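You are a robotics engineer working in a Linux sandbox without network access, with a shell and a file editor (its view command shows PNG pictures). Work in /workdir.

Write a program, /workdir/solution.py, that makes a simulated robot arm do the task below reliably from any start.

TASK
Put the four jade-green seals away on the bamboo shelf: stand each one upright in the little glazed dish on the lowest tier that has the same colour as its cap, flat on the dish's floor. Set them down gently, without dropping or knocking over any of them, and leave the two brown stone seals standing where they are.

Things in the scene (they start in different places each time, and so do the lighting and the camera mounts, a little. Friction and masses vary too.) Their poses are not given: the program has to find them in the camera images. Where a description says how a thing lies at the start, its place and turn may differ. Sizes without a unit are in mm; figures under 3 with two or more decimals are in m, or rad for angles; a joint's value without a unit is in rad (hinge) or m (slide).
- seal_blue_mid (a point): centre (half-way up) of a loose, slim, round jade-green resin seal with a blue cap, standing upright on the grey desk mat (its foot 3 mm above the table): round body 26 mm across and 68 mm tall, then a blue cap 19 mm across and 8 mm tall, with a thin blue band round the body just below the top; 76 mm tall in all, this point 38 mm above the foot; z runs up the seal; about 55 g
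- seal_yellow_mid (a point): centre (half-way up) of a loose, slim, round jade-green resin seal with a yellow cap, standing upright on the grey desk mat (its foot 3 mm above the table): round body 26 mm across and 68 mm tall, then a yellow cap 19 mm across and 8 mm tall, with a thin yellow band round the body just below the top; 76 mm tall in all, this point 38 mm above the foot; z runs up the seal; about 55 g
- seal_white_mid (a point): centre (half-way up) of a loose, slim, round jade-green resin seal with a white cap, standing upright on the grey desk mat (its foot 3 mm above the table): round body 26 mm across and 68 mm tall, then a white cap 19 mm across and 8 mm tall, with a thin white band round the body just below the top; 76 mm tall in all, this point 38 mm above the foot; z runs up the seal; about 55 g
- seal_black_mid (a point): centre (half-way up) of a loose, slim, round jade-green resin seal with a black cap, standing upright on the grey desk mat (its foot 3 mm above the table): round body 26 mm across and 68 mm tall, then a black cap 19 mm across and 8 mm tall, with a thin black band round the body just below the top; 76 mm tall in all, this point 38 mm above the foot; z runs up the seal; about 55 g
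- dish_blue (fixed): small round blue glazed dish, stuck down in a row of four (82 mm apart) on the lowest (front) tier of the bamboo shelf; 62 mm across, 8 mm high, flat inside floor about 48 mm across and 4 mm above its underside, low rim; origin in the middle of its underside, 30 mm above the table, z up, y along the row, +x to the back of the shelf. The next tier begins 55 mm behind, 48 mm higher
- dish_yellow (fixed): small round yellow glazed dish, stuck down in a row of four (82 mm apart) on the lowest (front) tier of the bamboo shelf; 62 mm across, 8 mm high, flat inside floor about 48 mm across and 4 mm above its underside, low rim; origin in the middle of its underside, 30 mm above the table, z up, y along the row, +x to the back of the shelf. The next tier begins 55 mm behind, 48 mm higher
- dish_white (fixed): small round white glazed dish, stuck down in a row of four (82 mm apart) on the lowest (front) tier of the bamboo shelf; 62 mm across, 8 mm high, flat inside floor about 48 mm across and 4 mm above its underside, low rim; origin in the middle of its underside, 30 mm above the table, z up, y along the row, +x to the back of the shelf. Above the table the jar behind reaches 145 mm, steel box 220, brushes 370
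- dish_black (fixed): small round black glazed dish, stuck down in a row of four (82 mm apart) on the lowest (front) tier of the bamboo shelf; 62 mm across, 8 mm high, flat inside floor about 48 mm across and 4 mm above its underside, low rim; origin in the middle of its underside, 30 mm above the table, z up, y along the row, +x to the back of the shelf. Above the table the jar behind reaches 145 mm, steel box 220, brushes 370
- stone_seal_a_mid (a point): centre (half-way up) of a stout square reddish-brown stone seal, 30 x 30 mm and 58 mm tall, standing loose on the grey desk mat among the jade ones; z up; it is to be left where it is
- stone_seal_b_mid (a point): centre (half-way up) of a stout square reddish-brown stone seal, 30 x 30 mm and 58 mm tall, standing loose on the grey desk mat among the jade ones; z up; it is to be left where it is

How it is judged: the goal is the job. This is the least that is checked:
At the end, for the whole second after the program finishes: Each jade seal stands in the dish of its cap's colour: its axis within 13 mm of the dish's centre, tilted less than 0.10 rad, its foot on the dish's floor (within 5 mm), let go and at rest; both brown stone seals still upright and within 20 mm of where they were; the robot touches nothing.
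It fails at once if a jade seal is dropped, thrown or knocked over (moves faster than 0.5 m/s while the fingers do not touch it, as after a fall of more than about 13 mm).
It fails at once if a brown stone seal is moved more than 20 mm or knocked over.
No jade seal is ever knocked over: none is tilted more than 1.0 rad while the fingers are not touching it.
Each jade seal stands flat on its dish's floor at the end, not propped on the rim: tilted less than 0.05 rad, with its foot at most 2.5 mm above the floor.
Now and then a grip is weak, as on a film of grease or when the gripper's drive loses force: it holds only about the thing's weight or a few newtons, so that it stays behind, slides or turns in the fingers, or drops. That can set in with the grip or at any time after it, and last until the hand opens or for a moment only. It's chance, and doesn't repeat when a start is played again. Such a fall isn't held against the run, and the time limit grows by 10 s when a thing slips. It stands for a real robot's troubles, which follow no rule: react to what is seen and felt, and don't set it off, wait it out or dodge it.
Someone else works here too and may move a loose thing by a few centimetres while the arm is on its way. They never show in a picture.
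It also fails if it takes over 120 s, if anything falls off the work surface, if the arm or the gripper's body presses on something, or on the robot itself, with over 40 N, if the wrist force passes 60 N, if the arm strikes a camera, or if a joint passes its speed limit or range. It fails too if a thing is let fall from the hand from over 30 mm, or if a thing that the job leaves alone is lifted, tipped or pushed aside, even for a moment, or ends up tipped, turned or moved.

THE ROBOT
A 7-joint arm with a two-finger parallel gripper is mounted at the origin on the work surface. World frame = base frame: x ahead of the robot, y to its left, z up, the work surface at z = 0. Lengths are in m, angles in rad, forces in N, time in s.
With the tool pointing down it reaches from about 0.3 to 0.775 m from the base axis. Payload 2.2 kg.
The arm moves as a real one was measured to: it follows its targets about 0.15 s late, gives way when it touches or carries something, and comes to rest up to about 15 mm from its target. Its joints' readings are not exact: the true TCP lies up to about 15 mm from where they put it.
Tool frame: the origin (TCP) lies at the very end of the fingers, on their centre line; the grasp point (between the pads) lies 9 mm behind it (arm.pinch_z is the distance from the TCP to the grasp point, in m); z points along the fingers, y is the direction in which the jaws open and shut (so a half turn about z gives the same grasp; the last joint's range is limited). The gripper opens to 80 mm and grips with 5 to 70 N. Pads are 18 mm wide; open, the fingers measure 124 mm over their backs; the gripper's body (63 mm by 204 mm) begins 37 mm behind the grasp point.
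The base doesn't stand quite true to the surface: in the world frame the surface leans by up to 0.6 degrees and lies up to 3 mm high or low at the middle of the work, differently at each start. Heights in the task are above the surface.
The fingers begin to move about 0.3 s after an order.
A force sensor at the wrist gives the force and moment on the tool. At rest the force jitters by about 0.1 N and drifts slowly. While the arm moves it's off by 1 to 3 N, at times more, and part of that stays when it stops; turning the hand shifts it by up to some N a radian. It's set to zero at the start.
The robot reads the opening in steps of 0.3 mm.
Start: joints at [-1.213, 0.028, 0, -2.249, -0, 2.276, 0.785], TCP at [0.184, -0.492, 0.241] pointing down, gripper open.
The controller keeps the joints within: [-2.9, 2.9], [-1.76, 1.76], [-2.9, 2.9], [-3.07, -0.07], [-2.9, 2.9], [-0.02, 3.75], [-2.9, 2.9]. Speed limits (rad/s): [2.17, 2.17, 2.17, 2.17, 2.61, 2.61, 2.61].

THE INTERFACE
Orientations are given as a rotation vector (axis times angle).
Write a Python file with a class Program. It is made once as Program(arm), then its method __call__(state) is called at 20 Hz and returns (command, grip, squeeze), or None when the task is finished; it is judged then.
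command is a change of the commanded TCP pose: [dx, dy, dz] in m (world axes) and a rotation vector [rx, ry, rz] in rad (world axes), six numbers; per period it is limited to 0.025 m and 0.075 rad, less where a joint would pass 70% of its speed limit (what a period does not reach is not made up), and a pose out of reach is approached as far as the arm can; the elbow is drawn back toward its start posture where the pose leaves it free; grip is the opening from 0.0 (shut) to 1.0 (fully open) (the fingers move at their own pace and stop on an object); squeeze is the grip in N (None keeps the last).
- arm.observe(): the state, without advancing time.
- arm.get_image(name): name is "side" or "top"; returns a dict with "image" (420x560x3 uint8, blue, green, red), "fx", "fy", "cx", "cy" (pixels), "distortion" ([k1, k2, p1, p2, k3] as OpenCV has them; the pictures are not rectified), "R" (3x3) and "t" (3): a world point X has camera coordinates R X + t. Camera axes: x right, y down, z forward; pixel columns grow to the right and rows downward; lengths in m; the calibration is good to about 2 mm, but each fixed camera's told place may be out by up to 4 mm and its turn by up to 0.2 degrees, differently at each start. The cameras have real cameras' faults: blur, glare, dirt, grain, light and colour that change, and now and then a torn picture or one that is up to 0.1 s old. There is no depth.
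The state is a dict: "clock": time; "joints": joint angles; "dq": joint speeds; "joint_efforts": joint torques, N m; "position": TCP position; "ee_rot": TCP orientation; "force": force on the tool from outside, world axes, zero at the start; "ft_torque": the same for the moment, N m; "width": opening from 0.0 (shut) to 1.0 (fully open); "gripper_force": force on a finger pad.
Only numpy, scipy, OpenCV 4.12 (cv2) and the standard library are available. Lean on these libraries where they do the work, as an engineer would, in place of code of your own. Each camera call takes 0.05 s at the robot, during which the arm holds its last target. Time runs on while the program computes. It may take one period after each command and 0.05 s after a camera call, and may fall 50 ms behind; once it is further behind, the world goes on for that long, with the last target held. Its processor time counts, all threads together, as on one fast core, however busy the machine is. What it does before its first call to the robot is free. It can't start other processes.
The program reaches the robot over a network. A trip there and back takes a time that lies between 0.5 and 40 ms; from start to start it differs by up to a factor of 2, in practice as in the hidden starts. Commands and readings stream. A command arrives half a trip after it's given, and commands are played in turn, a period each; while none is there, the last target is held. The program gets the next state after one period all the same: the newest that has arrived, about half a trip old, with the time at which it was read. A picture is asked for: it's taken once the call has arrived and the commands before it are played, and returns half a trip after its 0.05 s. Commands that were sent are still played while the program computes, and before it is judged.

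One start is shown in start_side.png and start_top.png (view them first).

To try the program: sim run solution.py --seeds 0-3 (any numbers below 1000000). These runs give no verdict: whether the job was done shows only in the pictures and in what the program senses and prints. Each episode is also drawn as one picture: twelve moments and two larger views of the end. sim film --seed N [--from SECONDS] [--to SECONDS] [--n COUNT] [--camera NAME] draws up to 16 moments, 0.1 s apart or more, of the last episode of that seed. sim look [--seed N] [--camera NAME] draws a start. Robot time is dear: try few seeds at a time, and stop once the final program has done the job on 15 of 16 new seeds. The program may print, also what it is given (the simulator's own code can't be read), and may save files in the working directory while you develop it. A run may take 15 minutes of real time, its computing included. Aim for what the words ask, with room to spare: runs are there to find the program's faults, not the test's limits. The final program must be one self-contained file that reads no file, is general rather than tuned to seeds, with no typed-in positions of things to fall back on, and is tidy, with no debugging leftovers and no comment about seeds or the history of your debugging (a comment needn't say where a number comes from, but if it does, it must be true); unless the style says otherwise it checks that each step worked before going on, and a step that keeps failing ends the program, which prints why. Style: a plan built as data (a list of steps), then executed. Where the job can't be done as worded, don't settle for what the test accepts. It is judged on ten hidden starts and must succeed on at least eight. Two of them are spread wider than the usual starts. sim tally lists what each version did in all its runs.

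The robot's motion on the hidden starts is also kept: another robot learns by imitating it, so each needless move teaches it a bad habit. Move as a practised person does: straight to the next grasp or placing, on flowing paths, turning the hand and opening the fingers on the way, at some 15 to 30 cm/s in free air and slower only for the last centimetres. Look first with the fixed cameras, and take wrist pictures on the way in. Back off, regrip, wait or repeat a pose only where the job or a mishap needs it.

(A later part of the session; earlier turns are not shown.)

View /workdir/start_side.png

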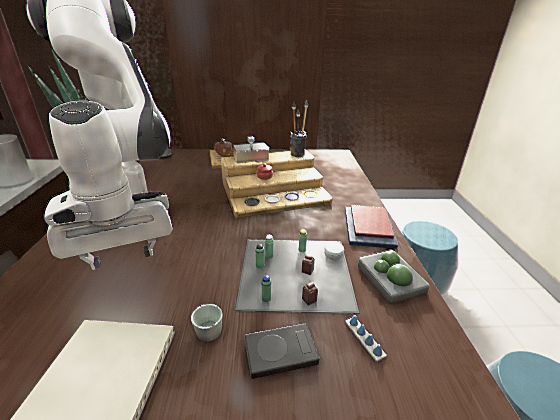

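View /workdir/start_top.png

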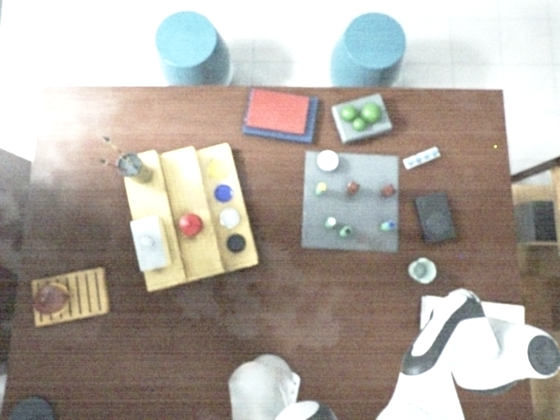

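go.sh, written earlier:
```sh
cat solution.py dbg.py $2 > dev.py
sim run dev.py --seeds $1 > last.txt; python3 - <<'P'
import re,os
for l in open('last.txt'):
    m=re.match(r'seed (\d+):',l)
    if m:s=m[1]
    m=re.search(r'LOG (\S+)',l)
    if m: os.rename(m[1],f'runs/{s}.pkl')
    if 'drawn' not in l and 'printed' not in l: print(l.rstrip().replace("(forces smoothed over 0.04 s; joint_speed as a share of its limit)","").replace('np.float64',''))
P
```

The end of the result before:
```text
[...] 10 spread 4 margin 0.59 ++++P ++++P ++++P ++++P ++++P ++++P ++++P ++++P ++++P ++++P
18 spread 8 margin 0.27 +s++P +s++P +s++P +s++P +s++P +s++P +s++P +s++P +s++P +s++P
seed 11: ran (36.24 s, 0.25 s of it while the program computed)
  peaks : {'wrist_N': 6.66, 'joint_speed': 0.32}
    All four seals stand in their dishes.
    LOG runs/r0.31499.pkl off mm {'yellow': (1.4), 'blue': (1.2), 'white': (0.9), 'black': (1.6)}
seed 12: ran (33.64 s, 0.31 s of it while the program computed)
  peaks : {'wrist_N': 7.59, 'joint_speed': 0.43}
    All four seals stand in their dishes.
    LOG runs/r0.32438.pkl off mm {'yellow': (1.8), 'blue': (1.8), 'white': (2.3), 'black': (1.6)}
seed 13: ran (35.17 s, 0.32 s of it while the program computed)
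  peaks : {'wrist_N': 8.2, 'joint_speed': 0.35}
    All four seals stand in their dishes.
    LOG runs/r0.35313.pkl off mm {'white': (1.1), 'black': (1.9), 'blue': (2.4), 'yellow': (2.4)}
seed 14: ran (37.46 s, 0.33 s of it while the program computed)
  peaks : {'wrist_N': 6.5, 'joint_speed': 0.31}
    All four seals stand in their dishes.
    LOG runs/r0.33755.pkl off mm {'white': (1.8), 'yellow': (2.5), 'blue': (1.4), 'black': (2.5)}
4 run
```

```bash
cd /workdir && wc -l solution.py && cat solution.py | sed -n 1,620p
```

```bash
cd /workdir && sed -n 620,1400p solution.py
```

```bash
cd /workdir && cat go.sh dbg.py peek.py show.py pv.py grips.py; sim tally
```

```text
1193 solution.py
"""Stand four jade seals in the shelf dishes that match their caps.

The two fixed cameras find the seals and the dishes. They also watch the hand (the dark disc on
the wrist from above, the finger pads and the held seal from the side), and one Kalman filter
turns all these sightings into the errors of the joint readings and camera mounts and the places
of the things. The job is a list of steps. Each checks its result; after a mishap the robot finds
the seal again and makes a new list.

Lengths are in m, angles in rad and forces in N, unless they are said to be pixels.
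"""
from collections import Counter, namedtuple
from itertools import permutations, product

import cv2
import numpy as np
from numpy.lib.stride_tricks import sliding_window_view
from scipy.optimize import linear_sum_assignment
from scipy.spatial.transform import Rotation

cv2.setNumThreads(1)

# The things. Heights are above the table unless they belong to a seal.
COLOURS = ("blue", "yellow", "white", "black")
MAT_TOP = 0.003
SEAL_RADIUS, BODY_HEIGHT, CAP_RADIUS, SEAL_HEIGHT = 0.013, 0.068, 0.0095, 0.076
STONE_RADIUS, STONE_HEIGHT = 0.021, 0.058
DISH_RADIUS, DISH_PITCH, DISH_FLOOR, DISH_RIM = 0.031, 0.082, 0.034, 0.038
TIER_DEPTH, NEXT_TIER = 0.055, 0.078  # the step behind the dishes: distance and height

# The robot. The hand's frame has the tool's axes and its origin at the grasp point.
LINKS = ((0, 0.333, 0), (0, 0, -1), (0, 0.316, 1), (0.0825, 0, 1), (-0.0825, 0.384, -1),
         (0, 0, 1), (0.088, 0, 1), (0, 0.2104, 0))  # modified DH: a, d, alpha in quarter turns
JOINT_OFFSETS = 1e-3 * np.array([4, 9, 5, -3, 16, 6, 0])  # true minus read; mean of camera fits
DISC_CENTRE, DISC_RADIUS = np.array([0.088, 0.070, 0.0]), 0.031  # in the sixth joint's frame
FULL_OPENING = 0.080
REACH = (0.28, 0.79)
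UP = np.array([0.0, 0.0, 1.0])


class Mishap(Exception):
    """A step did not work; `colour` names the seal that has to be found again, if any."""

    def __init__(self, message, colour=None):
        super().__init__(message)
        self.colour = colour


# ------------------------------------------------------------------------------------ geometry

def joint_frames(joints):
    """Poses (..., 4, 4) of the seven joints' frames and, last, of the hand."""
    frames, pose = [], np.eye(4)
    angles = [*np.moveaxis(joints, -1, 0), -np.pi / 4]
    for (a, d, quarters), angle in zip(LINKS, angles):
        c, s = 1 - abs(quarters), quarters
        link = np.array([[1, 0, 0, a], [0, c, -s, -s * d], [0, s, c, c * d], [0, 0, 0, 1]])
        turn = np.tile(np.eye(4), joints.shape[:-1] + (1, 1))
        turn[..., 0, 0] = turn[..., 1, 1] = np.cos(angle)
        turn[..., 1, 0], turn[..., 0, 1] = np.sin(angle), -np.sin(angle)
        pose = pose @ link @ turn
        frames.append(pose)
    return frames


def jacobian(joints, behind=0.0):
    """From joint speeds to the hand's twist, at a point `behind` the grasp point."""
    frames = np.array(joint_frames(joints))
    axes, levers = frames[:7, :3, 2], transform(frames[7], (0, 0, -behind)) - frames[:7, :3, 3]
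    return np.hstack([np.cross(axes, levers), axes]).T


def transform(frame, points):
    """Points given in a frame, in the world."""
    return (frame[..., :3, :3] @ np.asarray(points)[..., None])[..., 0] + frame[..., :3, 3]


def heading(angle):
    return np.stack([np.cos(angle), np.sin(angle)], axis=-1)


def around(count):
    """Unit vectors spread evenly round the compass."""
    return heading(np.arange(count) * 2 * np.pi / count)


def cylinder(foot, radius, low, high, axis=UP):
    """Points on the two rims of a cylinder."""
    rim = radius * around(24) @ np.linalg.svd(axis[None])[2][1:]
    return np.vstack([foot + rim + low * axis, foot + rim + high * axis])


def block(frame, *extents):
    """Corners of a box with the given x, y and z extents in a frame."""
    return transform(frame, list(product(*extents)))


# A shape is a list of (region, points): convex parts from back to front. Region 0 is the
# background, and HIDDEN marks parts whose pixels are left out of a match.
HIDDEN = 255


def seal_shape(foot, eye, axis=UP):
    """Green body, coloured band, green shoulder and cap, as seen from the point `eye`."""
    parts = [(region, cylinder(foot, radius, low, high, axis)) for region, radius, low, high in (
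        (1, SEAL_RADIUS, 0, 0.057), (2, SEAL_RADIUS, 0.057, 0.060),
        (1, SEAL_RADIUS, 0.060, BODY_HEIGHT), (3, CAP_RADIUS, BODY_HEIGHT, SEAL_HEIGHT))]
    return parts if (eye - foot) @ axis > 0 else parts[::-1]


def cap_shape(foot, with_body):
    cap = [(1, cylinder(foot, CAP_RADIUS, BODY_HEIGHT + 0.004, SEAL_HEIGHT))]
    return [(2, cylinder(foot, SEAL_RADIUS, 0, BODY_HEIGHT))] + cap if with_body else cap


def finger_shape(hand, opening, eye):
    """The black pads and the pale fingers behind them, as seen from the point `eye`."""
    def slab(side, outward, along):
        return block(hand, (-0.009, 0.009), side * (opening / 2 + np.array(outward)), along)

    parts = []
    near = np.sign((eye - hand[:3, 3]) @ hand[:3, 1])
    for side in (-near, near):
        pad, tip = (slab(side, span, (-0.009, 0.009)) for span in ((0, 0.008), (0.008, 0.014)))
        shank = np.vstack([slab(side, (0.007, 0.014), [-0.009]),
                           slab(side, (0.012, 0.026), [-0.037])])
        pad_in_front = side * (eye - pad.mean(0)) @ hand[:3, 1] < 0
        parts += [(2, tip), (2, shank), (1, pad)][::1 if pad_in_front else -1]
    return parts + [(HIDDEN, hand_body(hand))]


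def hand_body(hand):
    return np.vstack([block(hand, (-0.022, 0.022), (-0.102, 0.102), [-0.037]),
                      block(hand, (-0.032, 0.032), (-0.104, 0.104), (-0.065, -0.16))])


def arm_parts(frames):
    """Generous convex hulls round the hand, the wrist, the forearm and the upper arm."""
    shoulder, elbow, wrist, hand = (frames[i] for i in (1, 3, 5, 7))
    ball = np.vstack([np.eye(3), -np.eye(3), np.array(list(product((-1, 1), repeat=3))) / 3 ** 0.5])

    def hull(radius, *centres):
        return np.vstack([centre + radius * ball for centre in centres])

    return [hand_body(hand),
            hull(0.055, transform(hand, (0, 0, -0.13)), transform(wrist, (0.088, 0.05, 0))),
            hull(0.065, *transform(wrist, [(0, 0, 0), (0, 0, -0.08), (0.08, 0, 0)])),
            hull(0.075, *transform(wrist, [(0, 0, 0), (0, 0, -0.07)]), elbow[:3, 3]),
            hull(0.1, elbow[:3, 3], shoulder[:3, 3])]


# -------------------------------------------------------------------------------------- vision

Match = namedtuple("Match", "shift fit contrast")  # pixels; share of variance explained; step
GREEN, YELLOW, LIGHT = np.eye(3, dtype=np.float32)  # cues: weights on the features
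JADE = GREEN + 0.5 * YELLOW  # the grey mat and the brown table are alike in this
CAP_CUES = {"blue": -YELLOW, "yellow": YELLOW, "white": LIGHT, "black": -LIGHT}
DISH_CUES = {**CAP_CUES, "white": -YELLOW}
BLUR = {"top": (0.9, 2.0), "side": (0.4, 0.4)}  # the cameras' own, in pixels: brightness, hue
SMOOTHING = 0.7  # pixels, against grain


def features(image):
    """Green over red and yellow over blue, both relative to brightness, and log brightness."""
    blue, green, red = cv2.split(image.astype(np.float32))
    light = 0.114 * blue + 0.587 * green + 0.299 * red + 16
    scale = cv2.GaussianBlur(light, None, 1.5)
    return cv2.merge([(green - red) / scale, ((green + red) / 2 - blue) / scale, cv2.log(light)])


def regress(windows, templates):
    """Fit each template to each window by least squares: arrays of fit and of contrast.

    A window has the rows seen, value and value squared. A template has a row for each region,
    three for a sloping background, and last the pixels that count.
    """
    seen, values, squares = windows
    basis, counted = templates[:, :-1], templates[:, -1]
    weighted = basis * counted[:, None]
    gram = np.tensordot(seen, weighted[:, :, None] * basis[:, None], (1, 3)).astype(float)
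    gram += 0.02 * np.eye(gram.shape[-1])
    moments = np.tensordot(values, weighted, (1, 2)).astype(float)[..., None]
    levels = np.linalg.solve(gram, moments)
    ground = moments[..., -3:, :]
    by_ground = (ground * np.linalg.solve(gram[..., -3:, -3:], ground)).sum((-2, -1))
    fit = ((levels * moments).sum((-2, -1)) - by_ground) / (squares @ counted.T - by_ground + 1e-4)
    in_view = (gram[..., -1, :] > 0.3 * weighted.sum(-1))[..., [0, -1]].all(-1)
    contrast = levels[..., 0, 0]
    return fit * (in_view & (contrast > 0)), contrast


class Picture:
    """A camera's picture with its calibration and the robot's state when it was taken."""
    FINE = 4  # shapes are drawn and slid in steps of 1 / FINE pixel
    AGE = 0.04  # s by which a picture is older than the state read after it

    def __init__(self, name, shot, state):
        self.name, self.image = name, shot["image"]
        self.joints, self.speeds = state["joints"] - self.AGE * state["dq"], state["dq"]
        self.opening = state["width"] * FULL_OPENING
        self.rotation = np.asarray(shot["R"])
        self.eye = -self.rotation.T @ np.asarray(shot["t"])
        self.lens = np.array([[shot["fx"], 0, shot["cx"]], [0, shot["fy"], shot["cy"]], [0, 0, 1]])
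        self.distortion = np.asarray(shot["distortion"], float)
        self.mount_error = np.zeros(6)

    def project(self, points, mount_error=None):
        error = self.mount_error if mount_error is None else mount_error
        rays = points - self.eye - error[..., :3]
        rays = (rays + np.cross(error[..., 3:], rays)) @ self.rotation.T
        pixels = cv2.projectPoints(rays.reshape(-1, 3), np.zeros(3), np.zeros(3), self.lens,
                                   self.distortion)[0]
        return pixels.reshape(rays.shape[:-1] + (2,))

    def moved(self, point, shift):
        """The point at the same height that appears `shift` pixels from this one."""
        target = self.project(point) + shift
        for _ in range(2):
            *nudged, pixel = self.project(point + np.diag([1e-3, 1e-3, 0]))
            point = point + np.r_[1e-3 * np.linalg.solve((nudged - pixel).T, target - pixel), 0]
        return point

    def drift(self):
        """How far the hand moves in the picture within the doubt about the picture's time."""
        hands = joint_frames(np.array([self.joints, self.joints + self.AGE * self.speeds]))[-1]
        return np.diff(self.project(hands[:, :3, 3]), axis=0)[0]

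    def draw(self, shape, corner, size, zoom):
        """The regions of a shape in a magnified window of the picture."""
        regions = np.zeros(size[::-1] * zoom, np.uint8)
        for region, points in shape:
            pixels = (self.project(points) - corner + 0.5) * zoom - 0.5
            outline = cv2.convexHull(np.clip(np.round(pixels * 16), -1e6, 1e6).astype(np.int32))
            cv2.fillConvexPoly(regions, outline, region, shift=4)
        return regions

    def match(self, shape, cue, reach, covers=(), rim=3.0):
        """Slide a shape up to `reach` pixels to where its regions explain the picture best.

        Region 1 must exceed the background, a band `rim` pixels wide, in the cue. Pixels behind
        the convex parts `covers` don't count. None if there is no such place in view.
        """
        fine, reach = self.FINE, np.broadcast_to(reach, 2).astype(int)
        pixels = self.project(np.vstack([points for region, points in shape if region != HIDDEN]))
        corner = np.floor(pixels.min(0) - rim).astype(int)
        size = np.ceil(pixels.max(0) + rim).astype(int) - corner + 1
        low, high = corner - reach, corner + size + reach
        if (low < 0).any() or (high > self.image.shape[1::-1]).any():
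            return None

        regions = self.draw(shape, corner - 1, size + 2, fine)
        outside = np.uint8((regions == 0) | (regions == HIDDEN))
        near = cv2.distanceTransform(outside, cv2.DIST_L2, 3) < rim * fine
        blur = fine * np.hypot(BLUR[self.name][int(cue[2] == 0)], SMOOTHING)
        layers = np.array([*(cv2.GaussianBlur(np.float32(regions == region), None, blur)
                             for region in sorted({region for region, _ in shape} - {HIDDEN})),
                           *(np.indices(regions.shape) / len(regions) - 0.5),
                           np.ones(regions.shape), near & (regions != HIDDEN)], np.float32)

        def templates(nudges):
            starts = fine + fine // 2 - np.asarray(nudges)
            return np.array([layers[:, y::fine, x::fine][:, :size[1], :size[0]]
                             for x, y in starts]).reshape(len(starts), len(layers), -1)

        seen = self.draw([(1, part) for part in covers], low, high - low, 1) == 0
        patch = features(self.image[low[1]:high[1], low[0]:high[0]]) @ cue
        patch = cv2.GaussianBlur(patch - patch.mean(), None, SMOOTHING)
        windows = sliding_window_view(np.array([seen, seen * patch, seen * patch ** 2]),
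                                      tuple(size[::-1]), (1, 2))
        fit = regress(windows.reshape(3, -1, size.prod()), templates([(0, 0)]))[0]
        row, column = np.unravel_index(fit.argmax(), windows.shape[1:3])
        if not (0 < row < 2 * reach[1] and 0 < column < 2 * reach[0]):
            return None
        nudges = np.array(list(product(range(1 - fine, fine), repeat=2)))
        (fit,), (contrast,) = regress(windows[:, row, column].reshape(3, 1, -1), templates(nudges))
        best = fit.argmax()
        # The fine cell that is sampled lies half a cell past each pixel's middle.
        shift = np.array([column, row]) - reach + (nudges[best] - 0.5) / fine
        return Match(shift, fit[best], contrast[best])


class PlanView:
    """A picture's features on a level grid over the arm's working range."""
    CORNER, SIZE, STEP = np.array([0.15, -0.6]), (240, 400), 0.003
    PLACES = CORNER + STEP * np.indices(SIZE).T
    IN_REACH = (REACH[0] < np.hypot(*PLACES.T).T) & (np.hypot(*PLACES.T).T < REACH[1])

    def __init__(self, picture, height):
        error = picture.mount_error
        origin = np.r_[self.CORNER, height] - picture.eye - error[:3]
        to_rays = (picture.rotation @ Rotation.from_rotvec(error[3:]).as_matrix()
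                   @ np.column_stack([self.STEP * np.eye(3)[:, :2], origin]))
        maps = cv2.initUndistortRectifyMap(picture.lens, picture.distortion, None,
                                           np.linalg.inv(to_rays), self.SIZE, cv2.CV_32FC1)
        self.values = features(cv2.remap(picture.image, *maps, cv2.INTER_LINEAR,
                                         borderMode=cv2.BORDER_REPLICATE))

    def spots(self, cue, radius, ring, sides=8, strict=1.0):
        """By how much each patch exceeds its surroundings, at the distance `ring`, in a cue.

        The larger `strict`, the more this must hold on all sides.
        """
        values = cv2.GaussianBlur(self.values @ cue, None, radius / 2 / self.STEP)
        steps = np.round(around(sides) * ring / self.STEP).astype(int)
< truncated lines 305-330 >
...3), range(4)):
        places = blue + (np.arange(4) - slot)[:, None, None] * DISH_PITCH * along
        inside = np.mean([view.at(values, places + 0.018 * step) for step in around(6)], axis=0)
        shelf = np.median([view.at(values, places + 0.033 * (a * along + b * across))
                           for a, b in product((-1, 1), repeat=2)], axis=0)
        _, yellow, light = np.moveaxis(inside - np.median(shelf, axis=0), -1, 0)
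        evenness = -np.abs(shelf - np.median(shelf, axis=0))[..., 1:].sum((0, 2))
        likeness = {"blue": -yellow, "yellow": yellow - np.abs(light),
                    "white": 2 * np.minimum(light, 0) - yellow,
                    "black": -light - np.abs(inside[..., 1])}
        for order in permutations(COLOURS):
            score = evenness + sum(likeness[colour][i] for i, colour in enumerate(order))
            k = score.argmax()
            if order[slot] == "blue" and score[k] > best[0]:
                best = score[k], places[:, k].mean(0), angles[k], order
    _, middle, angle, order = best
    left = np.outer(np.linspace(0.07, 0.2, 9), heading(angle + np.pi / 2))
    bamboo = (view.at(values, middle + left) - view.at(values, middle - left)) @ (YELLOW + LIGHT)
    if np.median(bamboo) < 0:
        return middle, angle + np.pi, order[::-1]
    return middle, angle, order


def find_stones(top, region):
    """The places of the two stone seals: the reddest small patches in a region."""
    view = PlanView(top, 0.7 * STONE_HEIGHT)
    return view.peaks(view.spots(-GREEN, 0.015, 0.032) * region, 2)


def cap_spots(top, height):
    """A plan view of how much each place looks like a cap of each of COLOURS."""
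    view = PlanView(top, height)
    gains, rings = (2.5, 2, 1, 2), (0.022, 0.022, 0.018, 0.012)
    return np.dstack([gain * view.spots(CAP_CUES[colour], 0.008, ring, strict=0.7)
                      for colour, gain, ring in zip(COLOURS, gains, rings)])


def cap_likeness(side, foot):
    """How much the cap of the seal standing at `foot` looks like each of COLOURS."""
    cap, body = (features(cv2.getRectSubPix(side.image, (3, 5), tuple(pixel))).mean(1)
                 for pixel in side.project(foot + np.outer((0.069, 0.035), UP)))
    _, yellow, light = np.clip(cap - body.mean(0), -0.6, 0.6).T
    hue, shade = yellow.max() + yellow.min(), light[:4].mean()  # by row, as a glint bleaches some
    return np.array([-hue, hue, 0.5 * shade, -0.5 * shade])


def find_standing_seals(top, side, region):
    """Each colour's place: a green column seen from the side under a cap seen from above."""
    column = np.mean([PlanView(side, height).spots(JADE, 0.008, 0.024, 2, strict=0.4).clip(0, 0.2)
                      for height in (0.005, 0.02, 0.035, 0.05, 0.065)], axis=0)
    caps = cap_spots(top, MAT_TOP + SEAL_HEIGHT)
    capped = caps.max(-1).clip(0.02, 0.3) ** 0.25
    promise = cv2.dilate(column, np.ones((5, 5))) * capped * region
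    places = PlanView.peaks(promise, 12)
    caps, capped = (cv2.dilate(values, np.ones((5, 3))) for values in (caps, capped))
    feet = []

    def examine(place):
        """A score for a seal near a place, its foot, and the place."""
        foot = np.r_[place, MAT_TOP]
        covers = [cylinder(other, SEAL_RADIUS + 0.002, 0, SEAL_HEIGHT) for other in feet]
        found = side.match(seal_shape(foot, side.eye), JADE, (4, 6), covers)
        if found and found.fit > 0.3 and found.contrast > 0.06:
            foot = side.moved(foot, found.shift)
            return found.fit * min(found.contrast, 0.2) * PlanView.at(capped, foot[:2]), foot, place
        columns = side.project(np.array([foot, *feet]))[:, 0]
        hidden = any(abs(u - columns[0]) < 6 and 0.045 < foot[1] - other[1] < 0.13
                     for u, other in zip(columns[1:], feet))
        return 0.4 * hidden * PlanView.at(promise, place), foot, place

    # The clearest first; each seal that is found explains the green in its part of the picture.
    candidates = [examine(place) for place in places]
    for _ in COLOURS:
        score, best, _ = max(candidates, key=lambda candidate: candidate[0], default=(0, 0, 0))
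        if score == 0:
            raise Mishap(f"only {len(feet)} jade seals were found")
        feet.append(best)
        candidates = [examine(place) if abs(foot - best)[0] < 0.05 else (score, foot, place)
                      for score, foot, place in candidates
                      if np.linalg.norm(place - best[:2]) > 0.035]
        candidates = [(score, foot, place) for score, foot, place in candidates
                      if np.linalg.norm(foot - best) > 0.035]
    likeness = [cap_likeness(side, foot) + PlanView.at(caps, foot[:2]) for foot in feet]
    return {COLOURS[k]: feet[i][:2] for i, k in zip(*linear_sum_assignment(likeness, True))}


# ---------------------------------------------------------------------------------- estimation

class Scene:
    """An extended Kalman filter over the robot's errors and the places of the things.

    The methods with an argument `x` take the state vector, or a stack of them for derivatives.
    """
    JOINTS, TABLE, ROW, SLIDE = slice(0, 7), slice(7, 10), slice(10, 13), slice(13, 16)
    MOUNTS = {"top": slice(16, 22), "side": slice(22, 28)}
    SEALS = {colour: slice(28 + 2 * i, 30 + 2 * i) for i, colour in enumerate(COLOURS)}
    MID_REACH = np.array([np.mean(REACH), 0.0])  # the point about which the table is said to lean
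    DELTA = 1e-5

    def __init__(self):
        self.x, self.covariance = np.zeros(36), np.zeros((36, 36))
        self.reset(self.JOINTS, JOINT_OFFSETS, 0.004)
        self.reset(self.TABLE, 0, (0.002, 0.005, 0.005))
        for mount in self.MOUNTS.values():
            self.reset(mount, 0, np.repeat((0.0025, 0.002), 3))
        self.order = ()  # the dishes' colours along the row
        self.stones = np.empty((0, 2))
        self.levels, self.axes = {}, {}  # of each seal: its foot's height, and from foot to cap
        self.held = self.grasp_joints = None

    # Geometry

    def raised(self, x, place, height):
        table = x[..., self.TABLE]
        z = height + table[..., 0] + ((place - self.MID_REACH) * table[..., 1:]).sum(-1)
        return np.concatenate([np.broadcast_to(place, z.shape + (2,)), z[..., None]], axis=-1)

    def dish(self, x, colour, height=DISH_FLOOR):
        row = x[..., self.ROW]
        offset = (self.order.index(colour) - 1.5) * DISH_PITCH
        return self.raised(x, row[..., :2] + offset * heading(row[..., 2]), height)

    def foot(self, x, colour):
        return self.raised(x, x[..., self.SEALS[colour]], self.levels[colour])

    def frames(self, x, joints):
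        return joint_frames(joints + x[..., self.JOINTS])

    def in_hand(self, x):
        """The held seal's foot in the hand's frame; the jaws have centred it."""
        hand = self.frames(x, self.grasp_joints)[-1]
        foot = transform(np.linalg.inv(hand), self.foot(x, self.held))
        return foot * (1, 0, 1) + x[..., self.SLIDE]

    def held_foot(self, x, joints):
        return transform(self.frames(x, joints)[-1], self.in_hand(x))

    @property
    def row_angle(self):
        return self.x[self.ROW][2]

    def from_row(self, places):
        """How far places lie along the row of dishes from its middle, and how far behind it."""
        axes = heading(self.row_angle + np.array([0, np.pi / 2]))
        return np.moveaxis((places - self.x[self.ROW][:2]) @ axes.T, -1, 0)

    def ground(self, place):
        """The height of what a seal rests on at a place."""
        along, behind = self.from_row(place)
        return DISH_FLOOR if abs(along) < 2.4 * DISH_PITCH and behind > -TIER_DEPTH else MAT_TOP

    def upright(self, colour):
        return self.axes[colour][2] > 0.5

    def off_centre(self, colour):
        return np.linalg.norm((self.foot(self.x, colour) - self.dish(self.x, colour))[:2])

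    def loose(self, but=None):
        return [colour for colour in self.levels if colour not in (but, self.held)]

    def obstacles(self, but=None):
        """Upright cylinders round the loose things and the next tier: x, y, top and radius."""
        rows = [[*self.raised(self.x, stone, MAT_TOP + STONE_HEIGHT), STONE_RADIUS]
                for stone in self.stones]
        for colour in self.loose(but):
            foot, axis = self.foot(self.x, colour), self.axes[colour]
            if self.upright(colour):
                rows.append([*foot + SEAL_HEIGHT * UP, SEAL_RADIUS])
            else:
                rows += [[*foot + share * SEAL_HEIGHT * axis + SEAL_RADIUS * UP, 0.018]
                         for share in (0.17, 0.5, 0.83)]
        behind = np.r_[(TIER_DEPTH + 0.05) * heading(self.row_angle + np.pi / 2), 0]
        return np.array(rows + [[*self.dish(self.x, colour, NEXT_TIER) + behind, 0.05]
                                for colour in COLOURS])

    def covers(self, picture, but=None):
        """What may hide or be mistaken for a seal: the robot and the other loose things."""
        frames = self.frames(self.x, picture.joints)
        parts = [cylinder(self.foot(self.x, colour), SEAL_RADIUS + 0.003, 0, SEAL_HEIGHT,
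                          self.axes[colour]) for colour in self.loose(but)]
        if picture.name == "top":
            return parts + arm_parts(frames)
        return (parts + [part for _, part in finger_shape(frames[-1], picture.opening, picture.eye)]
                + [cylinder(self.raised(self.x, stone, MAT_TOP), STONE_RADIUS, 0, STONE_HEIGHT)
                   for stone in self.stones])

    # Filtering

    def linearise(self, function):
        values = function(self.x + self.DELTA * np.eye(len(self.x) + 1, len(self.x), -1))
        return values[0], (values[1:] - values[0]).T / self.DELTA

    def reset(self, part, value, spread):
        self.x[part] = value
        self.covariance[part] = self.covariance[:, part] = 0
        self.covariance[part, part] = np.square(spread) * np.eye(len(self.x[part]))

    def put(self, colour, place, level, axis=UP):
        """Start afresh with a seal whose foot is near a place."""
        self.levels[colour], self.axes[colour] = level, axis
        self.reset(self.SEALS[colour], place, 0.006)

    def take(self, colour, joints):
        self.held, self.grasp_joints = colour, joints
        self.reset(self.SLIDE, 0, (0.001, 0.0007, 0.004))

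    def leave(self, joints):
        """The held seal now stands on a dish's floor, where the hand has it."""
        part, change = self.SEALS[self.held], np.eye(len(self.x))
        self.x[part], change[part] = self.linearise(lambda x: self.held_foot(x, joints)[..., :2])
        self.covariance = change @ self.covariance @ change.T
        self.covariance[part, part] += 0.002 ** 2 * np.eye(2)
        self.levels[self.held], self.axes[self.held], self.held = DISH_FLOOR, UP, None

    def sight(self, picture, anchor, shape, cue, least, noise, drift=(0, 0), **options):
        """Look for a shape where the filter expects it and learn from it; say if it was there.

        `anchor` gives the shape's place for a state, `least` the fit and contrast that count as
        seeing it, `noise` the error of a perfect fit in pixels, and `drift` a further doubt.
        """
        mount = self.MOUNTS[picture.name]
        picture.mount_error = self.x[mount]
        _, slope = self.linearise(lambda x: picture.project(anchor(x), x[..., mount]))
        doubt = slope @ self.covariance @ slope.T + np.outer(drift, drift)
        reach = np.minimum(3 * np.sqrt(np.diag(doubt)) + 3, 11)
        found = picture.match(shape, cue, reach, **options)
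        if found is None or found.fit < least[0] or found.contrast < least[1]:
            return False
        doubt += np.square(noise) / found.fit ** 2 * np.eye(2)
        surprise = found.shift @ np.linalg.solve(doubt, found.shift)
        if surprise > 18:
            return False
        doubt *= max(1, surprise / 5)
        gain = self.covariance @ slope.T @ np.linalg.inv(doubt)
        self.x += gain @ found.shift
        self.covariance -= gain @ doubt @ gain.T
        return True

    # Sightings

    def see_dish(self, picture, colour):
        shape = [(1, cylinder(self.dish(self.x, colour, 0), DISH_RADIUS, DISH_FLOOR, DISH_RIM))]
        return self.sight(picture, lambda x: self.dish(x, colour, DISH_RIM), shape,
                          DISH_CUES[colour], (0.7, 0.08),
                          0.35 if picture.name == "top" else (0.4, 0.7))

    def see_seal(self, picture, colour, least_fit=0.35):
        foot, axis = self.foot(self.x, colour), self.axes[colour]
        covers, on_shelf = self.covers(picture, colour), self.ground(foot[:2]) == DISH_FLOOR
        if picture.name == "top" and self.upright(colour) and not on_shelf:
            return self.sight(picture, lambda x: self.foot(x, colour) + SEAL_HEIGHT * UP,
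                              cap_shape(foot, colour != "black"), CAP_CUES[colour], (0.45, 0.08),
                              0.35, covers=covers, rim=2.0)
        cue = GREEN if on_shelf else JADE
        if picture.name == "top":
            least, noise = (0.7, 0.04), 0.7
        else:
            least, noise = (least_fit, 0.06), (0.3, 0.8 if on_shelf else 0.45)
        return self.sight(picture, lambda x: self.foot(x, colour) + 0.03 * axis,
                          seal_shape(foot, picture.eye, axis), cue, least, noise, covers=covers)

    def see_held(self, side):
        shape = seal_shape(self.held_foot(self.x, side.joints), side.eye)
        return self.sight(side, lambda x: self.held_foot(x, side.joints), shape, GREEN,
                          (0.35, 0.08), (0.25, 0.45), side.drift(), covers=self.covers(side))

    def see_pads(self, side):
        shape = finger_shape(self.frames(self.x, side.joints)[-1], side.opening, side.eye)
        return self.sight(side, lambda x: self.frames(x, side.joints)[-1][..., :3, 3], shape,
                          -LIGHT, (0.45, 0.2), (0.25, 0.4), side.drift(), rim=2.0)

    def see_wrist(self, top):
        def centre(x):
            return transform(self.frames(x, top.joints)[5], DISC_CENTRE)

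        axis = self.frames(self.x, top.joints)[5][:3, 1]
        shape = [(1, cylinder(centre(self.x), DISC_RADIUS, 0, 0, axis))]
        return self.sight(top, centre, shape, -LIGHT, (0.6, 0.25), 0.35, top.drift(), rim=2.0)

    # Searches

    def survey(self, top, side):
        """Find the dishes, the jade seals and the stone seals."""
        middle, angle, self.order = find_dish_row(top)
        self.reset(self.ROW, [*middle, angle], (0.006, 0.006, 0.04))
        seen = {colour for picture in (top, side) for colour in ("blue", "black", "white", "yellow")
                if self.see_dish(picture, colour)}
        if len(seen) < 2:
            raise Mishap("the row of dishes was not found")
        region = PlanView.IN_REACH & (self.from_row(PlanView.PLACES)[1] < -0.08)
        places = find_standing_seals(top, side, region)
        middle = np.mean(list(places.values()), axis=0)
```

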